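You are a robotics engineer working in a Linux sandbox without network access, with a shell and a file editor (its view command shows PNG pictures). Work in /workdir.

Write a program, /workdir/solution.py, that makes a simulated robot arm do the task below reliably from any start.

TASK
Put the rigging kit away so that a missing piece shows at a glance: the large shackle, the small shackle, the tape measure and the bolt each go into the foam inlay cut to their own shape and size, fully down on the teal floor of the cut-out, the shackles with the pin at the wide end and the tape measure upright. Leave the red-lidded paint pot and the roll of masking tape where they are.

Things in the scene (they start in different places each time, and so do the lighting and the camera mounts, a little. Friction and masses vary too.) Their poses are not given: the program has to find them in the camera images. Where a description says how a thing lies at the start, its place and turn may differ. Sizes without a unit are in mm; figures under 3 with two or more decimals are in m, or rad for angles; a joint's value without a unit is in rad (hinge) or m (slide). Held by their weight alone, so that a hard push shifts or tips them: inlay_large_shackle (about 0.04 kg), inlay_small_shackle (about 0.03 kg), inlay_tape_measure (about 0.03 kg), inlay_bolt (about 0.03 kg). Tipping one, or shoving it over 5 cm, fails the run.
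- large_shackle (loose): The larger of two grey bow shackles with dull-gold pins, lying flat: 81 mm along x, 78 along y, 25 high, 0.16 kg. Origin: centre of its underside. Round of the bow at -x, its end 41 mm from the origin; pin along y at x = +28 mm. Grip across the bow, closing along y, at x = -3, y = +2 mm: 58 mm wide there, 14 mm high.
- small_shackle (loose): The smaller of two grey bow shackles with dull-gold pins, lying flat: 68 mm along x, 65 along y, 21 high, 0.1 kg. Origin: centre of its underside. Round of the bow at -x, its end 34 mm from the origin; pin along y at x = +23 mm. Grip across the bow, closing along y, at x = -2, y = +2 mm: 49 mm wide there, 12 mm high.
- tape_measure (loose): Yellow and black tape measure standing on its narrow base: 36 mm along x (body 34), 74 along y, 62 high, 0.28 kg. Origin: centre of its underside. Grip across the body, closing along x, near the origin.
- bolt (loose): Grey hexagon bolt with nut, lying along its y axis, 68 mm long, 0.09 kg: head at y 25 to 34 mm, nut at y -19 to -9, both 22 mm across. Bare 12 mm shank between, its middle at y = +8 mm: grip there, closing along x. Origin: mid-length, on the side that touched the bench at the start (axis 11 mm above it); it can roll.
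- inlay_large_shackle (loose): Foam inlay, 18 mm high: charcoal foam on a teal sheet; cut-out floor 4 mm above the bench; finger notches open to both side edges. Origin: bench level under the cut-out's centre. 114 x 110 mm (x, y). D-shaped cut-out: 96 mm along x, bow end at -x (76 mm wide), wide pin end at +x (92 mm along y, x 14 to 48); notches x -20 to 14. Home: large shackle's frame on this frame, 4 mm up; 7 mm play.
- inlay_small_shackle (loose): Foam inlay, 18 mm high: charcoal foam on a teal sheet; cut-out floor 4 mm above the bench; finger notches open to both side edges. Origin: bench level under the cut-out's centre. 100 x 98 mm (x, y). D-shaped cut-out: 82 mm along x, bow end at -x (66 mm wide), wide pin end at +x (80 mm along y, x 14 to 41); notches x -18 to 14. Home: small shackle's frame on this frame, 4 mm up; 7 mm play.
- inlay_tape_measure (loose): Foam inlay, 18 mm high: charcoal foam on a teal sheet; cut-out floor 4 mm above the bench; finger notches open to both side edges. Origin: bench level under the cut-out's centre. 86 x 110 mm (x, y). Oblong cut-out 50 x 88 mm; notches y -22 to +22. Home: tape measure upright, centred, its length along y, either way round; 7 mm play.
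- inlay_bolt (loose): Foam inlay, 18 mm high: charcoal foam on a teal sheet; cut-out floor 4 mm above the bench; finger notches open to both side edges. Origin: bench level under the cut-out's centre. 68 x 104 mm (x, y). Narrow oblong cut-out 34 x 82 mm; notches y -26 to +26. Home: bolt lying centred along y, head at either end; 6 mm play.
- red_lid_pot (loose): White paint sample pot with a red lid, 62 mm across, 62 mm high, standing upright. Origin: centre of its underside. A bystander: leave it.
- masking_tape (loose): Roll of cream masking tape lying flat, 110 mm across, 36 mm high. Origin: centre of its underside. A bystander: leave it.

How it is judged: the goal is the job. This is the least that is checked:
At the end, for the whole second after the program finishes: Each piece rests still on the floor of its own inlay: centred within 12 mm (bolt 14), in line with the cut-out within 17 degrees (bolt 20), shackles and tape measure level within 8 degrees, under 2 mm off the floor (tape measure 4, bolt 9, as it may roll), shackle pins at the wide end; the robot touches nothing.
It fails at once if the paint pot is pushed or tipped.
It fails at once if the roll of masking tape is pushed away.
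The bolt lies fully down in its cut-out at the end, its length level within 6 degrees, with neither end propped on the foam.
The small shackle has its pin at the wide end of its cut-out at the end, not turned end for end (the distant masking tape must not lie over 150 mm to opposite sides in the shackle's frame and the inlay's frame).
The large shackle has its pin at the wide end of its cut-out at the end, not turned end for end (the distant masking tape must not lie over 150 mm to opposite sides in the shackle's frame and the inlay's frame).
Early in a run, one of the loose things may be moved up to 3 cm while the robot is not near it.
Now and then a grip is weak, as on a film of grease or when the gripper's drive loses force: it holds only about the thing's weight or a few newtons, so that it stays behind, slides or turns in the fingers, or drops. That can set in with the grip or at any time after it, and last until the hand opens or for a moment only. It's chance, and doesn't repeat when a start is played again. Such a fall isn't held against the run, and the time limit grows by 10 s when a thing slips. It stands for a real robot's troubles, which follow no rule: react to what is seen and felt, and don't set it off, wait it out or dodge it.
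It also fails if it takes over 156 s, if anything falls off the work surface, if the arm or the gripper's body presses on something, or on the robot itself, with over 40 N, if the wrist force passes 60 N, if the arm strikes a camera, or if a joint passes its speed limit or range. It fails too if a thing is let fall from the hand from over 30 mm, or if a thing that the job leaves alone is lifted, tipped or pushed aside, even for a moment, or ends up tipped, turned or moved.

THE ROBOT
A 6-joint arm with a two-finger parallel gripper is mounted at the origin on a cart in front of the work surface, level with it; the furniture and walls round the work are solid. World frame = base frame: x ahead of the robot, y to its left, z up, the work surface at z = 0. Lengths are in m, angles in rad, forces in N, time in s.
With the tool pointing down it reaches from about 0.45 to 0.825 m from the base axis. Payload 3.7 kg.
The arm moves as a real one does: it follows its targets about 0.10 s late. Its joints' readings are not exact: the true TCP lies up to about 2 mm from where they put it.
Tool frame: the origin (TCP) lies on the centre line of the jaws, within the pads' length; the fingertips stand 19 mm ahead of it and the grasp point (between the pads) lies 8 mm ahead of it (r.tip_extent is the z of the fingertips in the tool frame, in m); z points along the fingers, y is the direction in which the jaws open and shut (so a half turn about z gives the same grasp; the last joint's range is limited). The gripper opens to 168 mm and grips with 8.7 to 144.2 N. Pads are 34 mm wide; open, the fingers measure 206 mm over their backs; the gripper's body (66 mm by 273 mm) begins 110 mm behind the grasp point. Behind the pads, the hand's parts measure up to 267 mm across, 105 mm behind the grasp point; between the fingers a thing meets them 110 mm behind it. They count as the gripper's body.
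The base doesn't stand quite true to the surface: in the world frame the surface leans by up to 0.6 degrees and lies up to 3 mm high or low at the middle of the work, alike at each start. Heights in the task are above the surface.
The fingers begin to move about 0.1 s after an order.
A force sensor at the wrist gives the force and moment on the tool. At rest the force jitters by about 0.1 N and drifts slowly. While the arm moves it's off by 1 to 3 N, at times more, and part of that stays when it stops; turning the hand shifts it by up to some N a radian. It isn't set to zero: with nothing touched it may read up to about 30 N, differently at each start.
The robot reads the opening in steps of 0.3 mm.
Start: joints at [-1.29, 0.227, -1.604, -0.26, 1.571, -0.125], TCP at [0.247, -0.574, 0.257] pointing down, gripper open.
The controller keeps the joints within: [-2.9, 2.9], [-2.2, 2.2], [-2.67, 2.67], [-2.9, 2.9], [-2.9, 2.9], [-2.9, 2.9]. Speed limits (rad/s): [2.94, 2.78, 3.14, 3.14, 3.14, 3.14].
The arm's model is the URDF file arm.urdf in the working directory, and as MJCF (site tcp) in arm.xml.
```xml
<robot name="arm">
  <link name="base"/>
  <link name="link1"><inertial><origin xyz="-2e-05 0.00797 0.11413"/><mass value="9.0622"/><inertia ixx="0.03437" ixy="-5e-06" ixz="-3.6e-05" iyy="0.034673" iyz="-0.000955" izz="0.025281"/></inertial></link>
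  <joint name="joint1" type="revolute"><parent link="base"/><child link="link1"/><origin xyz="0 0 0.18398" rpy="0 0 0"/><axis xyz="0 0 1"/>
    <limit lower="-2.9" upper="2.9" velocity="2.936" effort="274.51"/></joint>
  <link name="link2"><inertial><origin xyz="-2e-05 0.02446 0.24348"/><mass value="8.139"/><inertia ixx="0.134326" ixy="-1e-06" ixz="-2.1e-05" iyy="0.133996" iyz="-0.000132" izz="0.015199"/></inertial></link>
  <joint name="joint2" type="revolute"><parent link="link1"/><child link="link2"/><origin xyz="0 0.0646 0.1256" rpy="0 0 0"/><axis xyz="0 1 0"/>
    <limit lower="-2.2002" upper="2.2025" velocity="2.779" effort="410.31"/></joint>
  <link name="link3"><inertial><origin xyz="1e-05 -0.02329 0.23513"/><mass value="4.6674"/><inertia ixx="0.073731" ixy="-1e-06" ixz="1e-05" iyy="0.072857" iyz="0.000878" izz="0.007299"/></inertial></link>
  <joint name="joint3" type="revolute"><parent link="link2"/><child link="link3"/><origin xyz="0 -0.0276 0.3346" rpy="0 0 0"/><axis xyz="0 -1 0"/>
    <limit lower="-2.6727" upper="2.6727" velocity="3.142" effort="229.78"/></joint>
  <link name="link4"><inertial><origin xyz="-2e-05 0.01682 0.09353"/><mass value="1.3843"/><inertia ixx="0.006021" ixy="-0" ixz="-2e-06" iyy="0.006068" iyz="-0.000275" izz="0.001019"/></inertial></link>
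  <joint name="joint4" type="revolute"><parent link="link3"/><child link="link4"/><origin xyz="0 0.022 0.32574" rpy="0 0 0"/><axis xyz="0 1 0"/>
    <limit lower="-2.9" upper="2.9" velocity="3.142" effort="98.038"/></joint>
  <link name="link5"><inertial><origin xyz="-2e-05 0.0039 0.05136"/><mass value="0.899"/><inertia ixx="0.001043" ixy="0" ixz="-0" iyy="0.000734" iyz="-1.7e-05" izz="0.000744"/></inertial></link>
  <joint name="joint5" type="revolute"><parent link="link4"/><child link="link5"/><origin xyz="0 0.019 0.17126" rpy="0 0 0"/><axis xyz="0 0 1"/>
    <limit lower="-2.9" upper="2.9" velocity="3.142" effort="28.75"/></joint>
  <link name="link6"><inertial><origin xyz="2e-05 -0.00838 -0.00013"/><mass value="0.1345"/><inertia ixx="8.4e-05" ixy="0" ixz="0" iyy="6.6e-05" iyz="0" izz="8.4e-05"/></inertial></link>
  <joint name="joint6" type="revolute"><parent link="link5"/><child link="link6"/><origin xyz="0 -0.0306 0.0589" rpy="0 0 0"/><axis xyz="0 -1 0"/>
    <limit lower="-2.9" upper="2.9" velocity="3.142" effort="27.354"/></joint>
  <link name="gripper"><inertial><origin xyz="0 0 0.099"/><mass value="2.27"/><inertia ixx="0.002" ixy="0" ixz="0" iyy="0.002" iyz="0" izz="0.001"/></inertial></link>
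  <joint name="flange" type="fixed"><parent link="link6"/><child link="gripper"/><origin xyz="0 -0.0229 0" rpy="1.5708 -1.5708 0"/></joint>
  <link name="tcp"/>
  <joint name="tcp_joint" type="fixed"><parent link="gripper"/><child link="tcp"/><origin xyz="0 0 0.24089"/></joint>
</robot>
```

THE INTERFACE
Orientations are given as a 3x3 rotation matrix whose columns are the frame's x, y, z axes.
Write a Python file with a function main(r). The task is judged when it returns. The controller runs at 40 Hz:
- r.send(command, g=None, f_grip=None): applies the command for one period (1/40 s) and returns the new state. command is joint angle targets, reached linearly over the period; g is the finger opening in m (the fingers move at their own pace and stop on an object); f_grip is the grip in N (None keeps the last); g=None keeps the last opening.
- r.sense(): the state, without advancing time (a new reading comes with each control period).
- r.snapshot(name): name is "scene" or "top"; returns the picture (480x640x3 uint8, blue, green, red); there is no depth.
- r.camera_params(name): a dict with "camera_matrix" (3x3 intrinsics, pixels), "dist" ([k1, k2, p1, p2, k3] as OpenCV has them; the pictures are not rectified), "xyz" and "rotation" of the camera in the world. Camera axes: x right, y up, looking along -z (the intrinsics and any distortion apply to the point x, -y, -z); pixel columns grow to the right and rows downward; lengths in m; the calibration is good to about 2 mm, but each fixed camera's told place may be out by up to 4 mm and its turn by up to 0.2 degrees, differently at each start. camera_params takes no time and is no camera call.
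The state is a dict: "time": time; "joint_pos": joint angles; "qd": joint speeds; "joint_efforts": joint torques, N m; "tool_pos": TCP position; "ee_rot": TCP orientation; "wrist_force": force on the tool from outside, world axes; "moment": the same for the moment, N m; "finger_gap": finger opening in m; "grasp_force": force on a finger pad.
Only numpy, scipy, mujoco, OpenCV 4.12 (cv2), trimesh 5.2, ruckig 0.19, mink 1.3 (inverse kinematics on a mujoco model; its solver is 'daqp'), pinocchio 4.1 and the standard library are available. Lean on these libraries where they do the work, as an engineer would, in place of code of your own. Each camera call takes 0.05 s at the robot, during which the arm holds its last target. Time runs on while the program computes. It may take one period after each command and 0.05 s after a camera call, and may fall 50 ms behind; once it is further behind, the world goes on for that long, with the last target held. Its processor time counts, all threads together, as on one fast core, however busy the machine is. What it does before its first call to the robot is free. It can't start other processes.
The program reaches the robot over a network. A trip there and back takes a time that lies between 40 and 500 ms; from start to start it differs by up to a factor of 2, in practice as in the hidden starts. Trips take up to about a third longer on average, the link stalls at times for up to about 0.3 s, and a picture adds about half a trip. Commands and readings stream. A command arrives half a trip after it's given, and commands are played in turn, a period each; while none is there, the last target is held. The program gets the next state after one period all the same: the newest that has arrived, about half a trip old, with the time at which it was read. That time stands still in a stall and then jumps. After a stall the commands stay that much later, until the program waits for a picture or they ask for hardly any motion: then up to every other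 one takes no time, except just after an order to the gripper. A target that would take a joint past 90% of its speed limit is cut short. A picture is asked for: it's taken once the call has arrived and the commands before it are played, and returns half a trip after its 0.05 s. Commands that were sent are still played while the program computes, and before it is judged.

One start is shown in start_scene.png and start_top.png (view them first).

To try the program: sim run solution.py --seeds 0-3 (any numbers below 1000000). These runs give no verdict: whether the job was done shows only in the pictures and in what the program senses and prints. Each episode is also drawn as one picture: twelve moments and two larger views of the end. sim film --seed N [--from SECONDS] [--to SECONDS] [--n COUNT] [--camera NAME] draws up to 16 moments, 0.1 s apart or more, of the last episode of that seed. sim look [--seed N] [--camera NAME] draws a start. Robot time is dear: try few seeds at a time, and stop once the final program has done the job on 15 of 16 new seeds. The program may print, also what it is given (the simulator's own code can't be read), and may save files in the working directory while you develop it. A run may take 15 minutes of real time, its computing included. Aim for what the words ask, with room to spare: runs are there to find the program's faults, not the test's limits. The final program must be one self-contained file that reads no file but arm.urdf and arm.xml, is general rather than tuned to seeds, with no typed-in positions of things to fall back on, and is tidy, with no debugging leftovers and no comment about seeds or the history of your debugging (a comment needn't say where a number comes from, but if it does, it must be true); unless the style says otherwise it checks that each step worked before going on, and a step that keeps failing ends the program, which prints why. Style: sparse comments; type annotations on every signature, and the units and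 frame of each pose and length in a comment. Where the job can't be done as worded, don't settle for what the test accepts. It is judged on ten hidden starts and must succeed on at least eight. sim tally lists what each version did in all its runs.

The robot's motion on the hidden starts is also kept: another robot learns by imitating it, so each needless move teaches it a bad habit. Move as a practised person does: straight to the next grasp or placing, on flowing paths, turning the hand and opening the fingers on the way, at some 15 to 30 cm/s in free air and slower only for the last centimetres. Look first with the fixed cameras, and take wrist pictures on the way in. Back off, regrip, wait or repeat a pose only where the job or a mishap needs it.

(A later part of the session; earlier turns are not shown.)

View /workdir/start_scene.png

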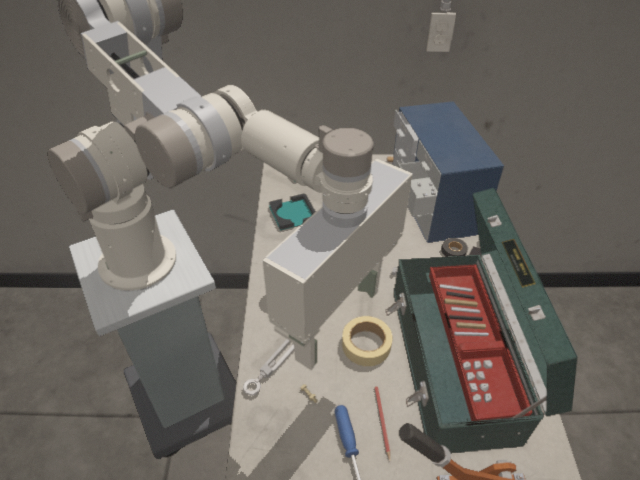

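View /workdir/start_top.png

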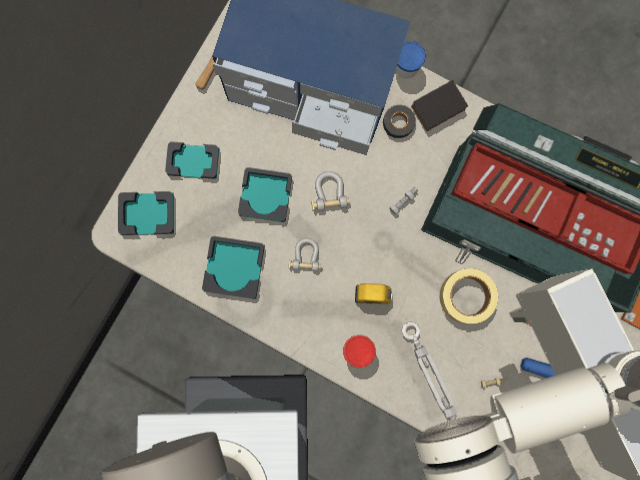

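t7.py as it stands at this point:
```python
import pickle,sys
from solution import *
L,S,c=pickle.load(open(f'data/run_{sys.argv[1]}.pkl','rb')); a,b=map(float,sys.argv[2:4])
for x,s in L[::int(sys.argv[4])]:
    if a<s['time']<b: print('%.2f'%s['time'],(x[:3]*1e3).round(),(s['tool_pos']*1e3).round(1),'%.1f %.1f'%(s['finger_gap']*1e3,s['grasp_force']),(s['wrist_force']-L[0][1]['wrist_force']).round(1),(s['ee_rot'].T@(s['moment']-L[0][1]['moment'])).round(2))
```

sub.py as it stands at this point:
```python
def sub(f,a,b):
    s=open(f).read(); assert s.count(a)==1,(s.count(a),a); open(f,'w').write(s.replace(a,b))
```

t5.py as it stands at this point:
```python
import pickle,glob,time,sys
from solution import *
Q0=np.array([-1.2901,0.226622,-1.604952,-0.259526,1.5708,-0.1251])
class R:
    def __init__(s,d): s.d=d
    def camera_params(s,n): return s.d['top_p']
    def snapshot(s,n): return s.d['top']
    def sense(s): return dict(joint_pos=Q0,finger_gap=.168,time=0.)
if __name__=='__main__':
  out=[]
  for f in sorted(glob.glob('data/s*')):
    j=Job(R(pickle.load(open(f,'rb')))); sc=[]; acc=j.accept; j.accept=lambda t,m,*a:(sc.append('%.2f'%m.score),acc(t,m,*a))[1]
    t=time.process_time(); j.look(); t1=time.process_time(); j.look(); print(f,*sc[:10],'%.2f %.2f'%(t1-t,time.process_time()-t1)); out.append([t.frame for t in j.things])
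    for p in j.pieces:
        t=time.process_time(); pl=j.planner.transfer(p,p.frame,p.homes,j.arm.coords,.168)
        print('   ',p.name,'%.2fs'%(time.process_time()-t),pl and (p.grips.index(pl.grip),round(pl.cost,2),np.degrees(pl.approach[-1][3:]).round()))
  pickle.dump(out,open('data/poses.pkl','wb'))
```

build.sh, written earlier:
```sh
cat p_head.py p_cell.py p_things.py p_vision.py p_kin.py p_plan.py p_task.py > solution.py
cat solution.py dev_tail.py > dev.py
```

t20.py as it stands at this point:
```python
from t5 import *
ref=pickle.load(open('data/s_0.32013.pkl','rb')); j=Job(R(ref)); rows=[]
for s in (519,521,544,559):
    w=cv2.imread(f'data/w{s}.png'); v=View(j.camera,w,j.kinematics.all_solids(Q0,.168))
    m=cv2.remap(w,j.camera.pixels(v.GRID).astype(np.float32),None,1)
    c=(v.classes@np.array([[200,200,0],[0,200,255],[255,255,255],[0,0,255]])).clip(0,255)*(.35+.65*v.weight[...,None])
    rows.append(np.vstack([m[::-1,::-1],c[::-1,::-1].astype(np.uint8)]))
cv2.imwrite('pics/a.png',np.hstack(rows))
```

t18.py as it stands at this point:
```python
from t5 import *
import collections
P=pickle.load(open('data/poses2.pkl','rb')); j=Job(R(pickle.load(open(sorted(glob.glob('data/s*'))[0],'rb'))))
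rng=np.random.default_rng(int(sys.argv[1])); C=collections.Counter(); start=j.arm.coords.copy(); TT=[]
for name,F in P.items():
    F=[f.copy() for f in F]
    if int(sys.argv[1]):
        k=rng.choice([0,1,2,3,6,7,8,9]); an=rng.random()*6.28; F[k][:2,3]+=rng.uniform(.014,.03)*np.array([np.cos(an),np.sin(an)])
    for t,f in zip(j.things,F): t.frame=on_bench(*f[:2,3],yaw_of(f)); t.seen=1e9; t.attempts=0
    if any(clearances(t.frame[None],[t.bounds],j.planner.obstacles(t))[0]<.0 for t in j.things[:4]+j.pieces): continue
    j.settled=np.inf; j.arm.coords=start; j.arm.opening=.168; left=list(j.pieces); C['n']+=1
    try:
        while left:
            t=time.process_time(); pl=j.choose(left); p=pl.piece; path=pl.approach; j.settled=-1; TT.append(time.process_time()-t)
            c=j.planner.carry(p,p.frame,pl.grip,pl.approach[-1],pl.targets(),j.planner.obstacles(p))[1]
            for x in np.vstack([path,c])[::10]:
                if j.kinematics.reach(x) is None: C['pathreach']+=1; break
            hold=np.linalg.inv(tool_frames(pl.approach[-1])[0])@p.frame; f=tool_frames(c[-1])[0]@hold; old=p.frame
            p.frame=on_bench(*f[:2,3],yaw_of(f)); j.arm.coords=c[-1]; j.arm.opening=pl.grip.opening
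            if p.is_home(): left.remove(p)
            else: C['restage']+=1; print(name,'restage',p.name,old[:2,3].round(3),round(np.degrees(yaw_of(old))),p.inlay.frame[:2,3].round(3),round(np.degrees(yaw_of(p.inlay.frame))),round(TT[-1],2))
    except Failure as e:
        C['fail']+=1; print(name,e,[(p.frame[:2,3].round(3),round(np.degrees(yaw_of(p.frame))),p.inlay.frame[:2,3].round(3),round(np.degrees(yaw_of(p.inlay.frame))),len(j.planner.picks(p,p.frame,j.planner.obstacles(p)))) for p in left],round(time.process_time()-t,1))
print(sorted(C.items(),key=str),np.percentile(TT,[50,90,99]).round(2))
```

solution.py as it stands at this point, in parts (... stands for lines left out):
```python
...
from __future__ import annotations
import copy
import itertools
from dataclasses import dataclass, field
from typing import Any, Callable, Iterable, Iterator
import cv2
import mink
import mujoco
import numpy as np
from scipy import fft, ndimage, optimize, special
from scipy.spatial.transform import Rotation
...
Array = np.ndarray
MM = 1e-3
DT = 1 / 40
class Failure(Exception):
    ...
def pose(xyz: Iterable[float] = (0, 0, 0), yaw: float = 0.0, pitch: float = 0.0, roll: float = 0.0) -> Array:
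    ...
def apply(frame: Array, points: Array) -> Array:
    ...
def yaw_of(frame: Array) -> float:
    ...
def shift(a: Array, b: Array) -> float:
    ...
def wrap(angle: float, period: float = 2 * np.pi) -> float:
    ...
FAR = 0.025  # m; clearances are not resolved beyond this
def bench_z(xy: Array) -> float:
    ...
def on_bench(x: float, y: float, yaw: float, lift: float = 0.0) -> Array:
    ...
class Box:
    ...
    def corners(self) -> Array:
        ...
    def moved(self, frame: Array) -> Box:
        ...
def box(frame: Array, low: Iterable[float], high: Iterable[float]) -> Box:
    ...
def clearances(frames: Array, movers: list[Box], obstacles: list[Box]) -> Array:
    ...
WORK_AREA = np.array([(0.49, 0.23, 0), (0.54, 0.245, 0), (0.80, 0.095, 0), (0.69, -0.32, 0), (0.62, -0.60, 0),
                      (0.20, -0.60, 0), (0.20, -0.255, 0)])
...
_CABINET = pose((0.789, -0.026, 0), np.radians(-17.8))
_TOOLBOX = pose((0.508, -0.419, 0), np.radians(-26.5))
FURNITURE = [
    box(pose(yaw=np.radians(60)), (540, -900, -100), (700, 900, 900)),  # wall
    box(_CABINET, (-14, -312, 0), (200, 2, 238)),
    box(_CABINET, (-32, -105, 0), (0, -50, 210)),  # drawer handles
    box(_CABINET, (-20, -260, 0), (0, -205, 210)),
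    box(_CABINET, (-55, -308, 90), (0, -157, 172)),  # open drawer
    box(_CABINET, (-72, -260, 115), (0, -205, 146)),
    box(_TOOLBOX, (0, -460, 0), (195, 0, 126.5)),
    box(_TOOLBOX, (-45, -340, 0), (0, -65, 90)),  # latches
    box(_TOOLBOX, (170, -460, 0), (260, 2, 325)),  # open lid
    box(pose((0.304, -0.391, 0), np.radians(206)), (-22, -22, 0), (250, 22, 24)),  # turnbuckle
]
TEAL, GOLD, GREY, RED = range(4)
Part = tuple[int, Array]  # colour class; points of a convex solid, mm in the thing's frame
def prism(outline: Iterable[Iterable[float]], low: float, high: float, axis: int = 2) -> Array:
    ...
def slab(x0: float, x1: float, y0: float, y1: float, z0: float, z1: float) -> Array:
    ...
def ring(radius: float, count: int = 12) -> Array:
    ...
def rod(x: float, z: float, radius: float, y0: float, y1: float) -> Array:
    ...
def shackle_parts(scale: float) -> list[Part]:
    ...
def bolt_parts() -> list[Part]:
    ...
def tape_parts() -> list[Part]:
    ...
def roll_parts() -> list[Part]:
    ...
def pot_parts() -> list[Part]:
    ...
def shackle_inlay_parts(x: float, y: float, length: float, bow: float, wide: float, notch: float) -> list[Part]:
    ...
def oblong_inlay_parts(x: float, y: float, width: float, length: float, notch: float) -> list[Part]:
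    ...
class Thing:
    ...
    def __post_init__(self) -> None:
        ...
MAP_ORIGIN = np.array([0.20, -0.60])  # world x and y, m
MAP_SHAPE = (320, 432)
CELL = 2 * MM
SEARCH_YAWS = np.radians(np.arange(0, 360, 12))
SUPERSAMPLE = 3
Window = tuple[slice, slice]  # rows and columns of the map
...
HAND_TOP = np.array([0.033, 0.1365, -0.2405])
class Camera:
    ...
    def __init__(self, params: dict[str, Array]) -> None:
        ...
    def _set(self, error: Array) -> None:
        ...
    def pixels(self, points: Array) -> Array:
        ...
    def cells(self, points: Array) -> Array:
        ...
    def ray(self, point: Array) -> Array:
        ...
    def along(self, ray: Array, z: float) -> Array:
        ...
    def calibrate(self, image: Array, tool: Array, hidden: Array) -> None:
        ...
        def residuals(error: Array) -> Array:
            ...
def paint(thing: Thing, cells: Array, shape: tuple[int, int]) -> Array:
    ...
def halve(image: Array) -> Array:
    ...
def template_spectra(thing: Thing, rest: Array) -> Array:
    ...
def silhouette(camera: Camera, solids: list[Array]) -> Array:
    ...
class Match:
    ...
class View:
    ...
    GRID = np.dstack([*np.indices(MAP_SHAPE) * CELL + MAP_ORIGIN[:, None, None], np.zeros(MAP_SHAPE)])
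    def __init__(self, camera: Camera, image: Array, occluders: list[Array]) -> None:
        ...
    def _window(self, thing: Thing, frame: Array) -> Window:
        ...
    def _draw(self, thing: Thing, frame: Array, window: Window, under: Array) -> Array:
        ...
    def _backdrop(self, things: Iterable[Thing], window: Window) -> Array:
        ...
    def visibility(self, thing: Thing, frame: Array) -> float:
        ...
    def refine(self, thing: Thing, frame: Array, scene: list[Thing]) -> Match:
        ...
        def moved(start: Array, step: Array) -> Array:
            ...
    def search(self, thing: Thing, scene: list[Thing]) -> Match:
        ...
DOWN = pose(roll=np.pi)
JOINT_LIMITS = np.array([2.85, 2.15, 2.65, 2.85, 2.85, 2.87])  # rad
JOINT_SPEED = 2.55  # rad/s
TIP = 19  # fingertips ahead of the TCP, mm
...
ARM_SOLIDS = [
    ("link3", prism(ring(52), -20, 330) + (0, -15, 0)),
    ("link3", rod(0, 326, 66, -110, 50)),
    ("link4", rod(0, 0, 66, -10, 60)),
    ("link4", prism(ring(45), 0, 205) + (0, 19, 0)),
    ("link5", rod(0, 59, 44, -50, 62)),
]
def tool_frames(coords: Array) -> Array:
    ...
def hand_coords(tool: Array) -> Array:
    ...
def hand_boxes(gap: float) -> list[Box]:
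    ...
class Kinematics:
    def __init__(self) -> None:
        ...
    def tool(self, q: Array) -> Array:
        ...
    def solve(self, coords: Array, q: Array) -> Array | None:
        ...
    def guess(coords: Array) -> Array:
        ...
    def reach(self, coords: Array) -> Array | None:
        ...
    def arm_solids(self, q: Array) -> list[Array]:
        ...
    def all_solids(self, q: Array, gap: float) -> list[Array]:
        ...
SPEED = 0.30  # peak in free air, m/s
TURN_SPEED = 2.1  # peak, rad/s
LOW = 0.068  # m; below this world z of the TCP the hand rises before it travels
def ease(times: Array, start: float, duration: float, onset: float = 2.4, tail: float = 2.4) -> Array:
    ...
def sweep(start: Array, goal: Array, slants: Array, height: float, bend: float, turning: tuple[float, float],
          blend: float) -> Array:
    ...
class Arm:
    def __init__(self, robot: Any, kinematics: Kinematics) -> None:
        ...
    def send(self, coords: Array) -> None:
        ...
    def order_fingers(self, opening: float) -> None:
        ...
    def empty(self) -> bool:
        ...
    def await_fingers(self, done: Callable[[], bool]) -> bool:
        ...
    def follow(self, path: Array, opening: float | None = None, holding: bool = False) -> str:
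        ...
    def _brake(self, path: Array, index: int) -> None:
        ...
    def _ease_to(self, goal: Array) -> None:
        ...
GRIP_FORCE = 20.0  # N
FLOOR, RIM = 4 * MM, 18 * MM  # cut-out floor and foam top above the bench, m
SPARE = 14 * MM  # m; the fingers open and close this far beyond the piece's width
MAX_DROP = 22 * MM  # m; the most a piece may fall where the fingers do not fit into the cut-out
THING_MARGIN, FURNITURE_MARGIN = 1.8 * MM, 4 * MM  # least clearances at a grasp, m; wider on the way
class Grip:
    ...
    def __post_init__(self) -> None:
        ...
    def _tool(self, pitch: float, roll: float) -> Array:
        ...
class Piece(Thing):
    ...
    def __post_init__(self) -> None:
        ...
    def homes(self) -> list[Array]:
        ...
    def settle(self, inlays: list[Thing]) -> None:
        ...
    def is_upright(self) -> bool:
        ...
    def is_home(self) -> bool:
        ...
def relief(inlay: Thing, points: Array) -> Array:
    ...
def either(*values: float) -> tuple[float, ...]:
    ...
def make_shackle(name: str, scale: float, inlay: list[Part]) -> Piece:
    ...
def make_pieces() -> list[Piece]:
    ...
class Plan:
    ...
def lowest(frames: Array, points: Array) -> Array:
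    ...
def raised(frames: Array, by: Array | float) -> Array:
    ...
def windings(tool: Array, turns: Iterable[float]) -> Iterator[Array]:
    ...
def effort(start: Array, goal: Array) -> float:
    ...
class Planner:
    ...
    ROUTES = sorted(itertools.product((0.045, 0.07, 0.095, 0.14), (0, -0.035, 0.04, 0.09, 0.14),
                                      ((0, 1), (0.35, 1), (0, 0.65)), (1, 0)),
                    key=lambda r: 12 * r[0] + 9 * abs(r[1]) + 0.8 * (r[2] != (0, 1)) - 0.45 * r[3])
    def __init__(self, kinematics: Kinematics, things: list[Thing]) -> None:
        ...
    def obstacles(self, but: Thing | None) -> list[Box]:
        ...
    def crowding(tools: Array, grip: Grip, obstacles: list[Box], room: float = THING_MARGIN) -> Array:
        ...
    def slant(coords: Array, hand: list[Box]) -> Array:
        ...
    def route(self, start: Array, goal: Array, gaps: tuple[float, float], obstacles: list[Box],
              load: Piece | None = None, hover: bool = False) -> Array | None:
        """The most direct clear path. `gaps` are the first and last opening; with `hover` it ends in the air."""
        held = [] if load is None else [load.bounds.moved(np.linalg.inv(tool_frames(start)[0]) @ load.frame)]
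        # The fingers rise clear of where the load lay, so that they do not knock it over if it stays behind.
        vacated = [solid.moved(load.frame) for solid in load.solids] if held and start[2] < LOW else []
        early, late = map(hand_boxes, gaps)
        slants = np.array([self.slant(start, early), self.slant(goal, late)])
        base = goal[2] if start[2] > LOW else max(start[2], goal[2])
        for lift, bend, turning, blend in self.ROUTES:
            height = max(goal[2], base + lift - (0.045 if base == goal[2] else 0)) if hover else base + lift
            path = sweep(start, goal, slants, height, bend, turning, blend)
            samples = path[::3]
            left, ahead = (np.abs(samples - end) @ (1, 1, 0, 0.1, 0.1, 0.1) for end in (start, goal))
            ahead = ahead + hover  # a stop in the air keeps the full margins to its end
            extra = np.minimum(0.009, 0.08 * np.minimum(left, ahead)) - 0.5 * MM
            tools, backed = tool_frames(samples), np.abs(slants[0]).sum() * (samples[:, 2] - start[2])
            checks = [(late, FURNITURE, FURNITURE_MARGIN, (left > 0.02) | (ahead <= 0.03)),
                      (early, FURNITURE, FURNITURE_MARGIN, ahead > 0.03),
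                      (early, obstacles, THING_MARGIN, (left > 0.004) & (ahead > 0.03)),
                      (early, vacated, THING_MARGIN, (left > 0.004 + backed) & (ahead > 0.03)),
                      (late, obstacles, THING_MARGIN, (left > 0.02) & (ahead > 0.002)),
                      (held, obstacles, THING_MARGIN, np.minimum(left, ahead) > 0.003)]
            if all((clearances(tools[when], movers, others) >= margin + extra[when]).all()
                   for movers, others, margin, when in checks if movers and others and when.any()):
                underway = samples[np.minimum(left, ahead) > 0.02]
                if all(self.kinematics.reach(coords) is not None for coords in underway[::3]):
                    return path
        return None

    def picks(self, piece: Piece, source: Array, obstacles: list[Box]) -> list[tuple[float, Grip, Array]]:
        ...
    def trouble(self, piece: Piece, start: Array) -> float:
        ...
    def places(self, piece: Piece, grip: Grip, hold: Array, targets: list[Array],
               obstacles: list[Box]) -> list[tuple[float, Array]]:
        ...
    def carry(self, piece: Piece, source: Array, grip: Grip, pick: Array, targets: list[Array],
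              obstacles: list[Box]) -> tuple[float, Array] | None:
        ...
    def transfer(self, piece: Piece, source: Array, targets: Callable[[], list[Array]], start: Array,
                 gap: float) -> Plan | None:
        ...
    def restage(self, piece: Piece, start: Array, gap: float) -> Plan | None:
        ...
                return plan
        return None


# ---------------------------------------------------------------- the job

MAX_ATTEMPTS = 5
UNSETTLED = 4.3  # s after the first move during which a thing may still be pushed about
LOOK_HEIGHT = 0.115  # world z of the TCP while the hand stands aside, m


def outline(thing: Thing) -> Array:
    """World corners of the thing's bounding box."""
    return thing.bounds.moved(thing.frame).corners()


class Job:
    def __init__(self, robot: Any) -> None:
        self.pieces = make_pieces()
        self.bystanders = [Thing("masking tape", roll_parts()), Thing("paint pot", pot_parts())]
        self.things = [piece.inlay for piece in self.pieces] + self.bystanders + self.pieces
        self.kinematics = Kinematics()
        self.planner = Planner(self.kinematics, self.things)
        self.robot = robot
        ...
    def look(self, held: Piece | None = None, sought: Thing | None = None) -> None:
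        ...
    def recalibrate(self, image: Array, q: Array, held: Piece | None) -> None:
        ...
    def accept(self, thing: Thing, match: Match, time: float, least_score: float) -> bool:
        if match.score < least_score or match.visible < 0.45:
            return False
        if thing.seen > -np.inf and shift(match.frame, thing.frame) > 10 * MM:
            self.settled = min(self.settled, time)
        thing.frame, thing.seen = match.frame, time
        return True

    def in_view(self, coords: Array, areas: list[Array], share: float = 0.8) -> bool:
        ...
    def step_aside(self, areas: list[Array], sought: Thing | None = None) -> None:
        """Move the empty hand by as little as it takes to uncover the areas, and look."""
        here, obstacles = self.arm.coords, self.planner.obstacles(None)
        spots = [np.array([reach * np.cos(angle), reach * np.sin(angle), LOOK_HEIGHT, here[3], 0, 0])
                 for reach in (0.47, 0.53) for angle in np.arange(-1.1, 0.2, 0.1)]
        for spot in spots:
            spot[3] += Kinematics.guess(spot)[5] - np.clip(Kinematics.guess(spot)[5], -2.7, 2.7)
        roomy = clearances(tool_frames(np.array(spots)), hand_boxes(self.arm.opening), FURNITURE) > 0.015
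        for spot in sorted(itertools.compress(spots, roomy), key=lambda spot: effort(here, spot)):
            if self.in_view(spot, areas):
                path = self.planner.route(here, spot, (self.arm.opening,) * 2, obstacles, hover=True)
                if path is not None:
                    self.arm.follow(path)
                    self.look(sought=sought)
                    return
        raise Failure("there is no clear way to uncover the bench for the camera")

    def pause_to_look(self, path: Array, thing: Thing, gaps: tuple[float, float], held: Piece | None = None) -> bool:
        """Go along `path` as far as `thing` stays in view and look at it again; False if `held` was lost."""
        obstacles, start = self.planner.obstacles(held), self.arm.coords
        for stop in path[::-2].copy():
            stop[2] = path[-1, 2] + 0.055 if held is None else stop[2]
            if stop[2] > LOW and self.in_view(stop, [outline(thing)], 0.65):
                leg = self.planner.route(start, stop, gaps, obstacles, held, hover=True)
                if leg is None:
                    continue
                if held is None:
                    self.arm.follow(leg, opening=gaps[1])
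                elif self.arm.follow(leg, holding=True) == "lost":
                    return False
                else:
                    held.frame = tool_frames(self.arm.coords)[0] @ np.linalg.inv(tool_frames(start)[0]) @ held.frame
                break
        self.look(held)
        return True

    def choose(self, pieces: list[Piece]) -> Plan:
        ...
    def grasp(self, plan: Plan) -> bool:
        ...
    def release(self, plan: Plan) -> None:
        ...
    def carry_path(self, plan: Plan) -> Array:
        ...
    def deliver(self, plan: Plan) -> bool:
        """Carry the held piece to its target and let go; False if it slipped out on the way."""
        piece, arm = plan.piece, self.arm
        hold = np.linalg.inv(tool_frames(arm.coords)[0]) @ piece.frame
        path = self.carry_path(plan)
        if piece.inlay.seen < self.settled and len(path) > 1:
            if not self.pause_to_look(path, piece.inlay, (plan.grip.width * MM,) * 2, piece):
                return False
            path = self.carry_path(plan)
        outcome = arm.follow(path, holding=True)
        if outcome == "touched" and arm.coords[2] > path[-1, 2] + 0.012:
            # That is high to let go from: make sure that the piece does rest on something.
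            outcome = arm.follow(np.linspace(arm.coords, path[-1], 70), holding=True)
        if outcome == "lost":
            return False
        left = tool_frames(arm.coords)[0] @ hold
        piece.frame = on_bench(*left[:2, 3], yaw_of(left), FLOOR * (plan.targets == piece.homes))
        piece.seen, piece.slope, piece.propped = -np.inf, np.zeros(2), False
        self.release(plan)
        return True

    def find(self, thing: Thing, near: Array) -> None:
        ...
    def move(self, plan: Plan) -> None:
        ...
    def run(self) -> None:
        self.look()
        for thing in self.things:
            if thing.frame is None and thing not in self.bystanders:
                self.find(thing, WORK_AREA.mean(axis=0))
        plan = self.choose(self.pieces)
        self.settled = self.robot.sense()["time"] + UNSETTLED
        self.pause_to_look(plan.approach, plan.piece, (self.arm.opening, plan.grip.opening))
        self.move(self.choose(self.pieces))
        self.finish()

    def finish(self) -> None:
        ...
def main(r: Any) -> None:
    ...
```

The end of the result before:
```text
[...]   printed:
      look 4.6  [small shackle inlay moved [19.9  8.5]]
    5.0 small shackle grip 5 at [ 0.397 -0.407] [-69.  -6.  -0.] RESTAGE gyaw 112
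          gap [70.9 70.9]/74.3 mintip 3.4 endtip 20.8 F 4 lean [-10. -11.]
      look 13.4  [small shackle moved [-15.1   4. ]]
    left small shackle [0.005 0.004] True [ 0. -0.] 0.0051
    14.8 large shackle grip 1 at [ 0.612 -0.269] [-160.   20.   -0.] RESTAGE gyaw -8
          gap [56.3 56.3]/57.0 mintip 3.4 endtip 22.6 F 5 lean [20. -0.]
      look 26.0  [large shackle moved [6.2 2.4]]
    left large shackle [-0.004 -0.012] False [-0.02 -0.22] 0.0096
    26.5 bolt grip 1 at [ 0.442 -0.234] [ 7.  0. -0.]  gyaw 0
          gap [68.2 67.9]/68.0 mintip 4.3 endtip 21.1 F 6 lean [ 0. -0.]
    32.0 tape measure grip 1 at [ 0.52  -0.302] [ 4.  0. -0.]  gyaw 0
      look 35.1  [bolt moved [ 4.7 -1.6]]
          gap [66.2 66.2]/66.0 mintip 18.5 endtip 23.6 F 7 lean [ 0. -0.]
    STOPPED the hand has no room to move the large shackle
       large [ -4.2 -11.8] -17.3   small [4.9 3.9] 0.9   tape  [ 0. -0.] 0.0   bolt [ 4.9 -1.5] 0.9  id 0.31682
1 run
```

```bash
cd /workdir && export OMP_NUM_THREADS=1; python t7.py 0.33641 36.9 37.9 2; python - <<'E'
import pickle,cv2,numpy as np
L,S,P=pickle.load(open('data/run_0.33641.pkl','rb'))
cv2.imwrite('pics/a.png',cv2.resize(S[-1][0][100:280,130:330],None,fx=5,fy=5,interpolation=2))
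E
sed -i "s#        C\['fail'\]+=1;#        pickle.dump(([t.frame for t in j.things],j.arm.coords,j.arm.opening,[j.pieces.index(p) for p in left]),open('data/fail_%s.pkl'%name[6:9],'wb')); C['fail']+=1;#" t18.py; for i in 3 4 5 6; do python t18.py $i | grep -v restage\  > data/o$i.txt & done; wait; cat data/o[3-6].txt
```

View /workdir/pics/a.png

```text
37.35 [ 535. -333.   28.] [ 535.5 -332.7   28.2] 70.9 18.3 [-0.  -0.   1.7] [-0.37 -1.34 -1.1 ]
37.40 [ 535. -333.   29.] [ 535.5 -332.7   28.1] 70.9 18.3 [-0.2  0.   2.3] [-0.33 -1.26 -1.1 ]
37.44 [ 535. -333.   31.] [ 535.5 -332.7   28.1] 70.9 18.3 [-0.1  0.1  2.7] [-0.34 -1.26 -1.1 ]
37.49 [ 535. -333.   35.] [ 535.8 -333.1   28.4] 69.0 17.9 [ 0.4 -2.  12. ] [-0.91 -1.15 -1.23]
37.55 [ 535. -333.   39.] [ 535.8 -333.    28.3] 63.5 0.0 [-1.3 -0.2 -2. ] [-0.15 -1.55 -1.11]
37.60 [ 535. -333.   45.] [ 535.5 -332.9   28. ] 61.5 0.0 [-0.9  0.  -0.6] [-0.22 -1.52 -1.12]
37.65 [ 535. -332.   51.] [ 535.4 -332.7   27.9] 61.0 0.0 [-0.4 -0.1 -0.2] [-0.26 -1.53 -1.13]
37.69 [ 535. -332.   56.] [ 535.1 -332.4   27.7] 61.0 0.0 [-0.2 -0.3 -0.6] [-0.29 -1.56 -1.11]
37.74 [ 536. -332.   60.] [ 534.4 -331.8   27.9] 60.7 0.0 [-0.3 -0.4 -1.3] [-0.26 -1.58 -1.11]
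37.79 [ 536. -331.   63.] [ 533.7 -331.    29.3] 60.7 0.0 [-1.   0.3 -2. ] [-0.22 -1.54 -1.12]
37.83 [ 536. -331.   65.] [ 533.4 -330.8   31.3] 60.7 0.0 [-1.2  0.1 -1.8] [-0.23 -1.58 -1.12]
looks/529.png the hand has no room to move the large shackle [(array([ 0.445, -0.402]), 150, array([0.534, 0.104]), -5, 0)] 0.0
looks/537.png the hand has no room to move the small shackle [(array([ 0.433, -0.408]), 169, array([ 0.529, -0.103]), -1, 0)] 0.0
looks/566.png the hand has no room to move the tape measure [(array([ 0.382, -0.313]), 50, array([ 0.677, -0.097]), 7, 16)] 6.0
looks/575.png the hand has no room to move the bolt [(array([ 0.424, -0.44 ]), 27, array([ 0.485, -0.022]), 9, 1)] 10.6
[('fail', 4), ('n', 98), ('restage', 9)] [0.05 0.23 0.58]
looks/560.png the hand has no room to move the bolt [(array([ 0.473, -0.414]), 31, array([ 0.698, -0.037]), 170, 0)] 0.0
[('fail', 1), ('n', 96), ('restage', 11)] [0.05 0.23 0.55]
[('n', 99), ('restage', 9)] [0.05 0.25 0.64]
[('n', 98), ('restage', 10)] [0.05 0.23 0.61]
```

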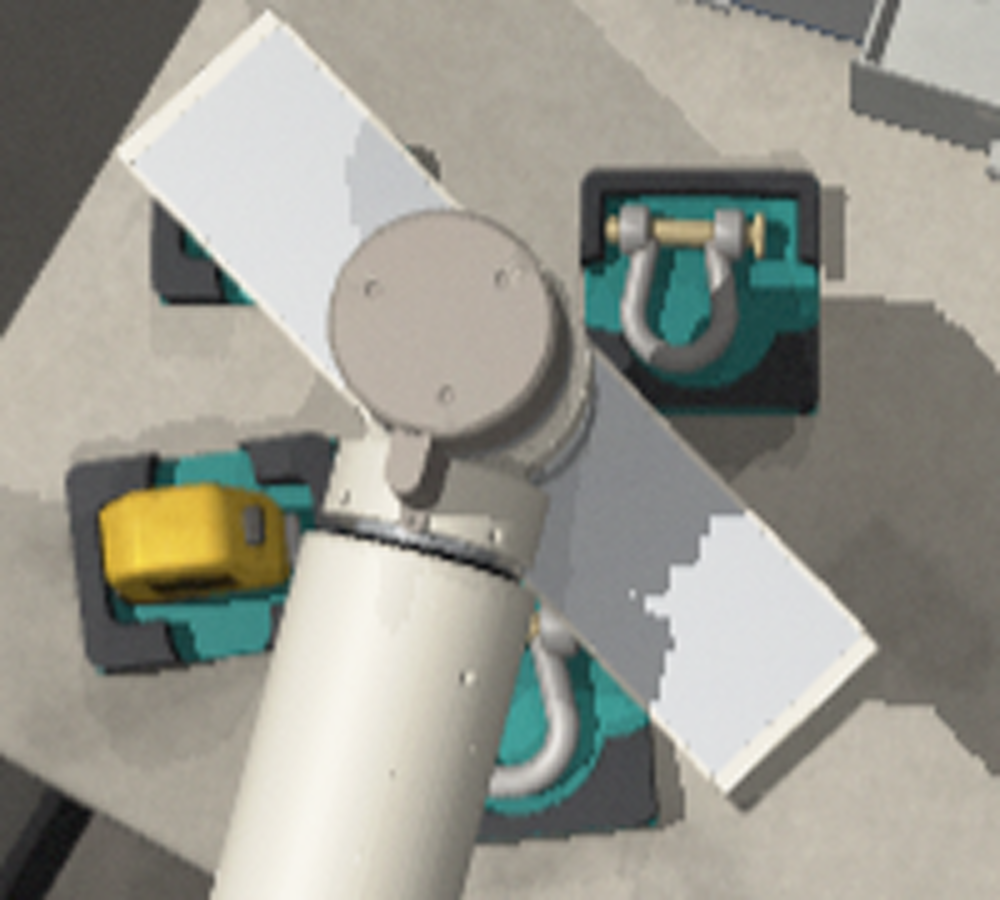

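```bash
cd /workdir && python -m pyflakes solution.py; awk 'length>120{print FNR}' solution.py; md5sum solution.py; sim run solution.py --seeds 120-123 | cut -c1-200
```

```text
0ae49d152af6798efe3362f61abdae6e  solution.py
seed 120: ran (38.25 s, 2.37 s of it while the program computed)
  peaks (forces smoothed over 0.04 s; joint_speed as a share of its limit): {'wrist_N': 6.52, 'joint_speed': 0.78}
  printed:
    the small shackle slipped out of the fingers
    all four pieces are in their inlays
seed 121: ran (34.9 s, 1.66 s of it while the program computed)
  peaks (forces smoothed over 0.04 s; joint_speed as a share of its limit): {'wrist_N': 7.77, 'joint_speed': 0.74}
  printed:
    all four pieces are in their inlays
seed 122: ran (36.52 s, 1.72 s of it while the program computed)
  peaks (forces smoothed over 0.04 s; joint_speed as a share of its limit): {'wrist_N': 4.62, 'joint_speed': 0.66}
  printed:
    the large shackle slipped out of the fingers
    all four pieces are in their inlays
seed 123: ran (40.06 s, 3.47 s of it while the program computed)
  peaks (forces smoothed over 0.04 s; joint_speed as a share of its limit): {'wrist_N': 6.2, 'joint_speed': 0.78}
  printed:
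    the tape measure slipped out of the fingers
    all four pieces are in their inlays
seed 120 drawn, picture: /workdir/pics/film_93_120.png
seed 121 drawn, picture: /workdir/pics/film_93_121.png
seed 122 drawn, picture: /workdir/pics/film_93_122.png
seed 123 drawn, picture: /workdir/pics/film_93_123.png
4 run
```

```bash
cd /workdir && sim run solution.py --seeds 124-129 | grep -v drawn | cut -c1-200
```

```text
seed 124: ran (35.27 s, 2.24 s of it while the program computed)
  peaks (forces smoothed over 0.04 s; joint_speed as a share of its limit): {'wrist_N': 6.48, 'joint_speed': 0.61}
  printed:
    all four pieces are in their inlays
seed 125: ran (38.57 s, 2.58 s of it while the program computed)
  peaks (forces smoothed over 0.04 s; joint_speed as a share of its limit): {'wrist_N': 8.08, 'joint_speed': 0.79}
  printed:
    the large shackle slipped out of the fingers
    all four pieces are in their inlays
seed 126: stopped at 3.76 s: the force at the wrist passed 60 N (3.76 s, 0.55 s of it while the program computed)
  peaks (forces smoothed over 0.04 s; joint_speed as a share of its limit): {'wrist_N': 64.43, 'joint_speed': 0.25}
seed 127: ran (40.38 s, 2.84 s of it while the program computed)
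  peaks (forces smoothed over 0.04 s; joint_speed as a share of its limit): {'wrist_N': 5.87, 'joint_speed': 0.77}
  printed:
    the tape measure slipped out of the fingers
    all four pieces are in their inlays
seed 128: ran (31.12 s, 1.18 s of it while the program computed)
  peaks (forces smoothed over 0.04 s; joint_speed as a share of its limit): {'wrist_N': 23.21, 'joint_speed': 0.66}
  printed:
    all four pieces are in their inlays
seed 129: ran (38.38 s, 1.67 s of it while the program computed)
  peaks (forces smoothed over 0.04 s; joint_speed as a share of its limit): {'wrist_N': 6.03, 'joint_speed': 0.74}
  printed:
    all four pieces are in their inlays
6 run
```

```bash
cd /workdir && sim film --seed 126 --from 1.5 --to 3.7 --n 12 --camera top; cat dev.py trace_tail.py > exp_tr.py; sim run exp_tr.py --seeds 126 | cut -c1-200; sim run dev.py --seeds 128 | cut -c1-200
```

```text
picture: /workdir/pics/part_13_126.png
seed 126: stopped at 3.76 s: the force at the wrist passed 60 N (3.76 s, 0.55 s of it while the program computed)
  peaks (forces smoothed over 0.04 s; joint_speed as a share of its limit): {'wrist_N': 64.43, 'joint_speed': 0.25}
  printed:
      look 1.9  [tape measure moved [1.2 1.7]]
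    2.5 tape measure grip 1 at [ 0.385 -0.306] [ 4.  0. -0.]  gyaw 0
    2.50 [ 318. -435.   93.] [ 317.6 -435.5   93.3] 80.0 [-0.1  0.1  0.2]
    2.55 [ 319. -434.   93.] [ 317.6 -435.5   93.3] 80.0 [-0.2  0.   0.1]
    2.59 [ 321. -429.   94.] [ 317.6 -435.5   93.3] 80.0 [-0.1  0.   0.2]
    2.65 [ 324. -423.   94.] [ 317.6 -435.5   93.3] 80.0 [-0.2 -0.1  0. ]
    2.70 [ 329. -414.   95.] [ 317.6 -435.5   93.3] 80.0 [-0.1  0.1  0.1]
    2.74 [ 334. -403.   97.] [ 317.6 -435.5   93.3] 80.0 [-0.1  0.1  0.2]
    2.80 [ 340. -391.   98.] [ 317.6 -435.4   93.3] 80.0 [-0.5 -0.9  0.5]
    2.85 [ 347. -378.  100.] [ 318.  -434.1   93.2] 80.0 [-2.1 -2.9 -0.2]
    2.88 [ 354. -364.  101.] [ 318.5 -432.5   93.1] 80.0 [-2.4 -3.  -0.2]
    2.94 [ 361. -351.  102.] [ 321.6 -425.2   93.2] 80.0 [-1.7  0.  -0.1]
    3.00 [ 367. -339.  102.] [ 325.9 -417.1   94.2] 80.0 [-0.1 -0.9 -0.5]
    3.05 [ 373. -328.  101.] [ 330.7 -408.1   95.4] 80.0 [-1.3 -1.   0.3]
    3.08 [ 378. -319.   98.] [ 334.5 -400.9   96.3] 80.0 [-0.8 -1.5  0.4]
    3.12 [ 381. -312.   95.] [ 339.9 -391.    97.8] 80.0 [-0.7 -2.1 -0.5]
    3.20 [ 384. -307.   91.] [ 350.5 -371.5  100.6] 80.0 [ 0.3 -0.2  0.8]
    3.24 [ 385. -305.   85.] [ 356.6 -360.5  102.1] 80.0 [ 0.9  0.6 -0.1]
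    3.30 [ 385. -305.   80.] [ 364.7 -345.5  103.2] 80.0 [-0.4  2.1 -0.1]
    3.34 [ 385. -305.   74.] [ 370.2 -335.7  103.2] 80.0 [1.3 0.9 0.9]
    3.40 [ 385. -305.   68.] [ 376.8 -323.9  101.9] 80.0 [1.3 3.5 1.6]
    3.44 [ 385. -305.   63.] [ 380.6 -317.   100. ] 80.0 [0.5 3.8 1. ]
    3.48 [ 385. -305.   57.] [ 383.  -312.6   97.9] 80.0 [0.5 2.2 0.9]
    3.55 [ 385. -305.   53.] [ 386.3 -306.6   91.2] 80.0 [1.3 3.1 1. ]
    3.59 [ 385. -305.   49.] [ 386.8 -305.3   86.5] 80.0 [0.6 1.2 0.9]
seed 126 drawn, picture: /workdir/pics/film_100_126.png
1 run
seed 128: ran (30.77 s, 1.16 s of it while the program computed)
  peaks (forces smoothed over 0.04 s; joint_speed as a share of its limit): {'wrist_N': 8.45, 'joint_speed': 0.66}
  printed:
    2.3 bolt grip 0 at [ 0.429 -0.362] [-38.   0.   0.]  gyaw 90
      look 3.8  [large shackle moved [  4.9 -27.6]]
          gap [18.5 18.5]/20.0 mintip 5.3 endtip 10.5 F 4 lean [ 0. -0.]
    7.6 small shackle grip 4 at [ 0.487 -0.201] [-92.   0.   0.]  gyaw 90
      look 9.7  [bolt moved [5.1 1.3]]
          gap [66. 66.]/66.8 mintip 3.3 endtip 21.0 F 5 lean [ 0. -0.]
    14.2 tape measure grip 0 at [ 0.385 -0.179] [-38.   0.   0.]  gyaw 90
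      look 17.4  [small shackle moved [-2.2  4.3]]
          gap [34.8 34.8]/34.5 mintip 20.9 endtip 27.7 F 9 lean [ 0. -0.]
    21.3 large shackle grip 6 at [ 0.601 -0.192] [-41.  -6.  -0.]  gyaw 134
      look 23.9  [tape measure moved [0.3 2.5]]
          gap [85. 85.]/88.0 mintip 3.4 endtip 21.0 F 5 lean [-6. -0.]
      look 29.1  [large shackle moved [0.8 1.5]]
    DONE 29.4
       large [1.2 1.4] 1.4   small [-2.2  5.3] 0.9   tape  [0.5 3. ] 0.3   bolt [4.7 2.7] 0.8  id 0.32269
seed 128 drawn, picture: /workdir/pics/film_101_128.png
1 run
```

View /workdir/pics/part_13_126.png

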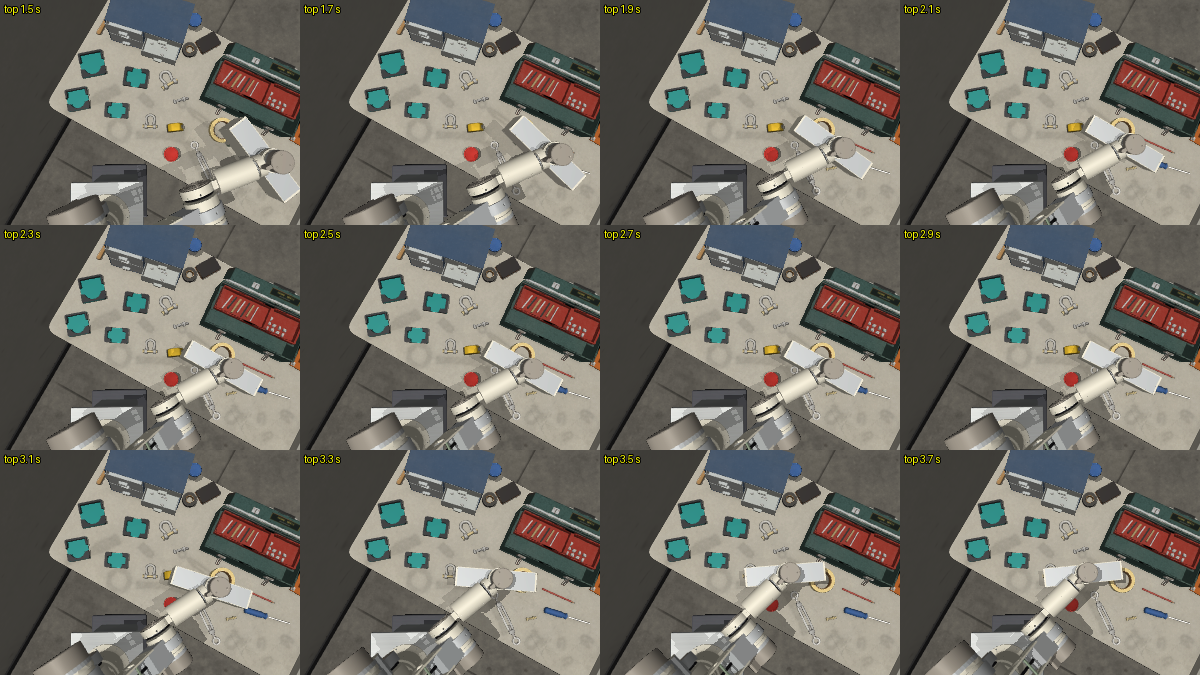

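```bash
cd /workdir && cat > near_tail.py <<'E'

def main(r):
    j=Job(r); j.look(); a=j.arm; p=j.pieces[1]; xy=p.frame[:2,3].copy()
    d=np.array([-.35,-.94]); yaw=np.radians(-100)
    goal=np.r_[xy+.055*d,.085,yaw,0,0]
    n=62; t0=r.sense()['time']
    for c in a.coords+np.outer(ease(np.arange(1,n+1),0,n),goal-a.coords): a.opening=.04; a.send(c)
    print('start',t0,'there',r.sense()['time'])
    for k in range(6): 
        j.look()
        for _ in range(16): a.send(a.coords)
    for k in range(12):
        a._ease_to(a.coords+np.r_[.008*d,0.004,0,0,0])
        for _ in range(12): a.send(a.coords)
        j.look(); print('%.1f'%r.sense()['time'],'h %.3f z %.3f d %.3f'%(np.linalg.norm(a.coords[:2]-xy),a.coords[2],np.linalg.norm(a.coords[:3]-np.r_[xy,0])),((p.frame[:2,3]-xy)*1e3).round(),p.seen>r.sense()['time']-.6)
E
cat dev.py near_tail.py > exp_near.py; sim run exp_near.py --seeds 101 | cut -c1-200
```

```text
seed 101: ran (19.07 s, 1.17 s of it while the program computed)
  peaks (forces smoothed over 0.04 s; joint_speed as a share of its limit): {'wrist_N': 1.88, 'joint_speed': 0.37}
  printed:
    start 0.5083 there 2.0583
    7.2 h 0.063 z 0.089 d 0.109 [-0. -0.] True
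    8.1 h 0.071 z 0.093 d 0.117 [-0. -0.] True
    9.2 h 0.079 z 0.097 d 0.125 [-0. -0.] True
    10.2 h 0.087 z 0.101 d 0.133 [ 0. -0.] True
    11.1 h 0.095 z 0.105 d 0.142 [ 0. -0.] True
    12.1 h 0.103 z 0.109 d 0.150 [ 0. -0.] True
      look 12.7  [small shackle moved [-23.9 -16.4]]
    13.1 h 0.111 z 0.113 d 0.159 [-24. -17.] True
    14.0 h 0.119 z 0.117 d 0.167 [-24. -16.] True
    15.0 h 0.127 z 0.121 d 0.176 [-24. -16.] True
    15.9 h 0.135 z 0.125 d 0.184 [-24. -16.] True
    16.8 h 0.143 z 0.129 d 0.193 [-24. -16.] True
    17.7 h 0.151 z 0.133 d 0.202 [-24. -16.] True
seed 101 drawn, picture: /workdir/pics/film_102_101.png
1 run
```

```bash
cd /workdir && export OMP_NUM_THREADS=1; python - <<'E'
from sub import sub
sub('p_plan.py','''        slants = np.array([self.slant''','''        if hover and min(clearances(tool_frames(goal), late, others)[0] for others in (FURNITURE, obstacles)) < 0.013:
            return None
        slants = np.array([self.slant''')
sub('p_plan.py','''            ahead = ahead + hover  # a stop in the air keeps the full margins to its end
            extra = np.minimum(0.009, 0.08 * np.minimum(left, ahead)) - 0.5 * MM
''','''            from_ends = left if hover else np.minimum(left, ahead)
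            extra = np.minimum(0.009, 0.08 * from_ends) - 0.5 * MM
''')
sub('p_plan.py',"(held, obstacles, THING_MARGIN, np.minimum(left, ahead) > 0.003)","(held, obstacles, THING_MARGIN, from_ends > 0.003)")
sub('p_plan.py',"samples[np.minimum(left, ahead) > 0.02]","samples[from_ends > 0.02]")
sub('p_task.py','''        roomy = clearances(tool_frames(np.array(spots)), hand_boxes(self.arm.opening), FURNITURE) > 0.015
        for spot in sorted(itertools.compress(spots, roomy), key=lambda spot: effort(here, spot)):
''','''        for spot in sorted(spots, key=lambda spot: effort(here, spot)):
''')
sub('p_task.py','''    def pause_to_look(self, path: Array, thing: Thing, gaps: tuple[float, float], held: Piece | None = None) -> bool:
        """Go along `path` as far as `thing` stays in view and look at it again; False if `held` was lost."""
        obstacles, start = self.planner.obstacles(held), self.arm.coords
        for stop in path[::-2].copy():
            stop[2] = path[-1, 2] + 0.055 if held is None else stop[2]
''','''    def pause_to_look(self, stops: Array, thing: Thing, gaps: tuple[float, float], held: Piece | None = None) -> bool:
        """Go to the first of `stops` that leaves `thing` in view and look at it again; False if `held` was lost."""
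        obstacles, start = self.planner.obstacles(held), self.arm.coords
        for stop in stops:
''')
sub('p_task.py',"self.pause_to_look(path, piece.inlay,","self.pause_to_look(path[::-2], piece.inlay,")
sub('p_task.py',"self.pause_to_look(plan.approach, plan.piece,","self.pause_to_look(stops_short_of(plan), plan.piece,")
sub('p_task.py','''        if thing.seen > -np.inf and shift(match.frame, thing.frame) > 10 * MM:
            self.settled = min(self.settled, time)
''','''        if -np.inf < thing.seen < time < self.settled and shift(match.frame, thing.frame) > 10 * MM:
            # This is the thing that was pushed. It may still be sliding, so it needs another sighting.
            self.settled, time = time, time - DT
''')
sub('p_task.py',"UNSETTLED = 4.3","UNSETTLED = 4.6")
sub('p_task.py','''class Job:
''','''def stops_short_of(plan: Plan) -> Array:
    """Hand coordinates for a last look before a grasp, best first: so near that nobody will move the piece."""
    start, goal = plan.approach[[0, -1]]
    centre = plan.piece.frame[:2, 3]
    bearing = np.arctan2(*(start[:2] - centre)[::-1])
    stops = [np.r_[centre + reach * np.array([np.cos(side), np.sin(side)]), height, goal[3] + turn, goal[4:]]
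             for reach, height in ((0.07, 0.083), (0.095, 0.083), (0.08, 0.1))
             for side in bearing + np.radians(either(25, 50)) for turn in np.radians(either(25, 50, 75))]
    stops.sort(key=lambda stop: effort(start, stop) + 1.2 * effort(stop, goal) + stop[2])
    return np.vstack([stops, plan.approach[::-2]])


class Job:
''')
E
sh build.sh; python -m pyflakes solution.py; awk 'length>120{print FNR}' solution.py
cat > t23.py <<'E'
from t5 import *
P=pickle.load(open('data/poses2.pkl','rb')); j=Job(R(pickle.load(open(sorted(glob.glob('data/s*'))[0],'rb')))); start=j.arm.coords.copy()
def fol(path,**k): j.arm.coords=path[-1]; j.leg=path; return 'done'
j.arm.follow=fol; j.look=lambda *a:None; O=[]
for name,F in P.items():
    for t,f in zip(j.things,F): t.frame=f; t.seen=0
    j.arm.coords=start; j.arm.opening=.168; j.leg=[]
    pl=j.choose(j.pieces); t=time.process_time(); j.pause_to_look(stops_short_of(pl),pl.piece,(.168,pl.grip.opening)); t=time.process_time()-t
    j.arm.opening=pl.grip.opening; s=j.arm.coords; p2=j.choose(j.pieces); d=np.linalg.norm(s[:3]-p2.piece.frame[:3,3]); dm=np.linalg.norm(p2.approach[:,:3]-p2.piece.frame[:3,3],axis=1).max()
    turn=abs(s[3]-start[3])+abs(p2.approach[-1,3]-s[3])-abs(p2.approach[-1,3]-start[3])
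    O.append((d,t,np.degrees(turn),len(j.leg)*DT,len(p2.approach)*DT))
    if dm>.14 or p2.piece is not pl.piece or turn>1: print(name,pl.piece.name,p2.piece.name,pl.piece.frame[:2,3].round(2),np.degrees(pl.approach[-1,3:]).round(),s.round(2),'%.3f %.3f %.2f %.0f'%(d,dm,t,np.degrees(turn)))
print(np.percentile(O,[10,50,90,100],axis=0).round(3))
E
python t23.py
```

```text
looks/547.png small shackle small shackle [ 0.58 -0.33] [25.  8. -0.] [ 0.44 -0.42  0.2  -0.23  0.08  0.  ] 0.263 0.263 0.09 0
looks/550.png tape measure tape measure [ 0.38 -0.32] [-87. -36.  -0.] [ 0.32 -0.43  0.17 -1.36 -0.34  0.  ] 0.213 0.212 0.08 0
[[1.0800e-01 7.0000e-03 0.0000e+00 1.4500e+00 1.4500e+00]
 [1.0800e-01 9.0000e-03 0.0000e+00 1.6500e+00 1.4500e+00]
 [1.2600e-01 1.9000e-02 0.0000e+00 2.2000e+00 1.5250e+00]
 [2.6300e-01 9.0000e-02 2.3318e+01 3.0250e+00 2.3250e+00]]
```

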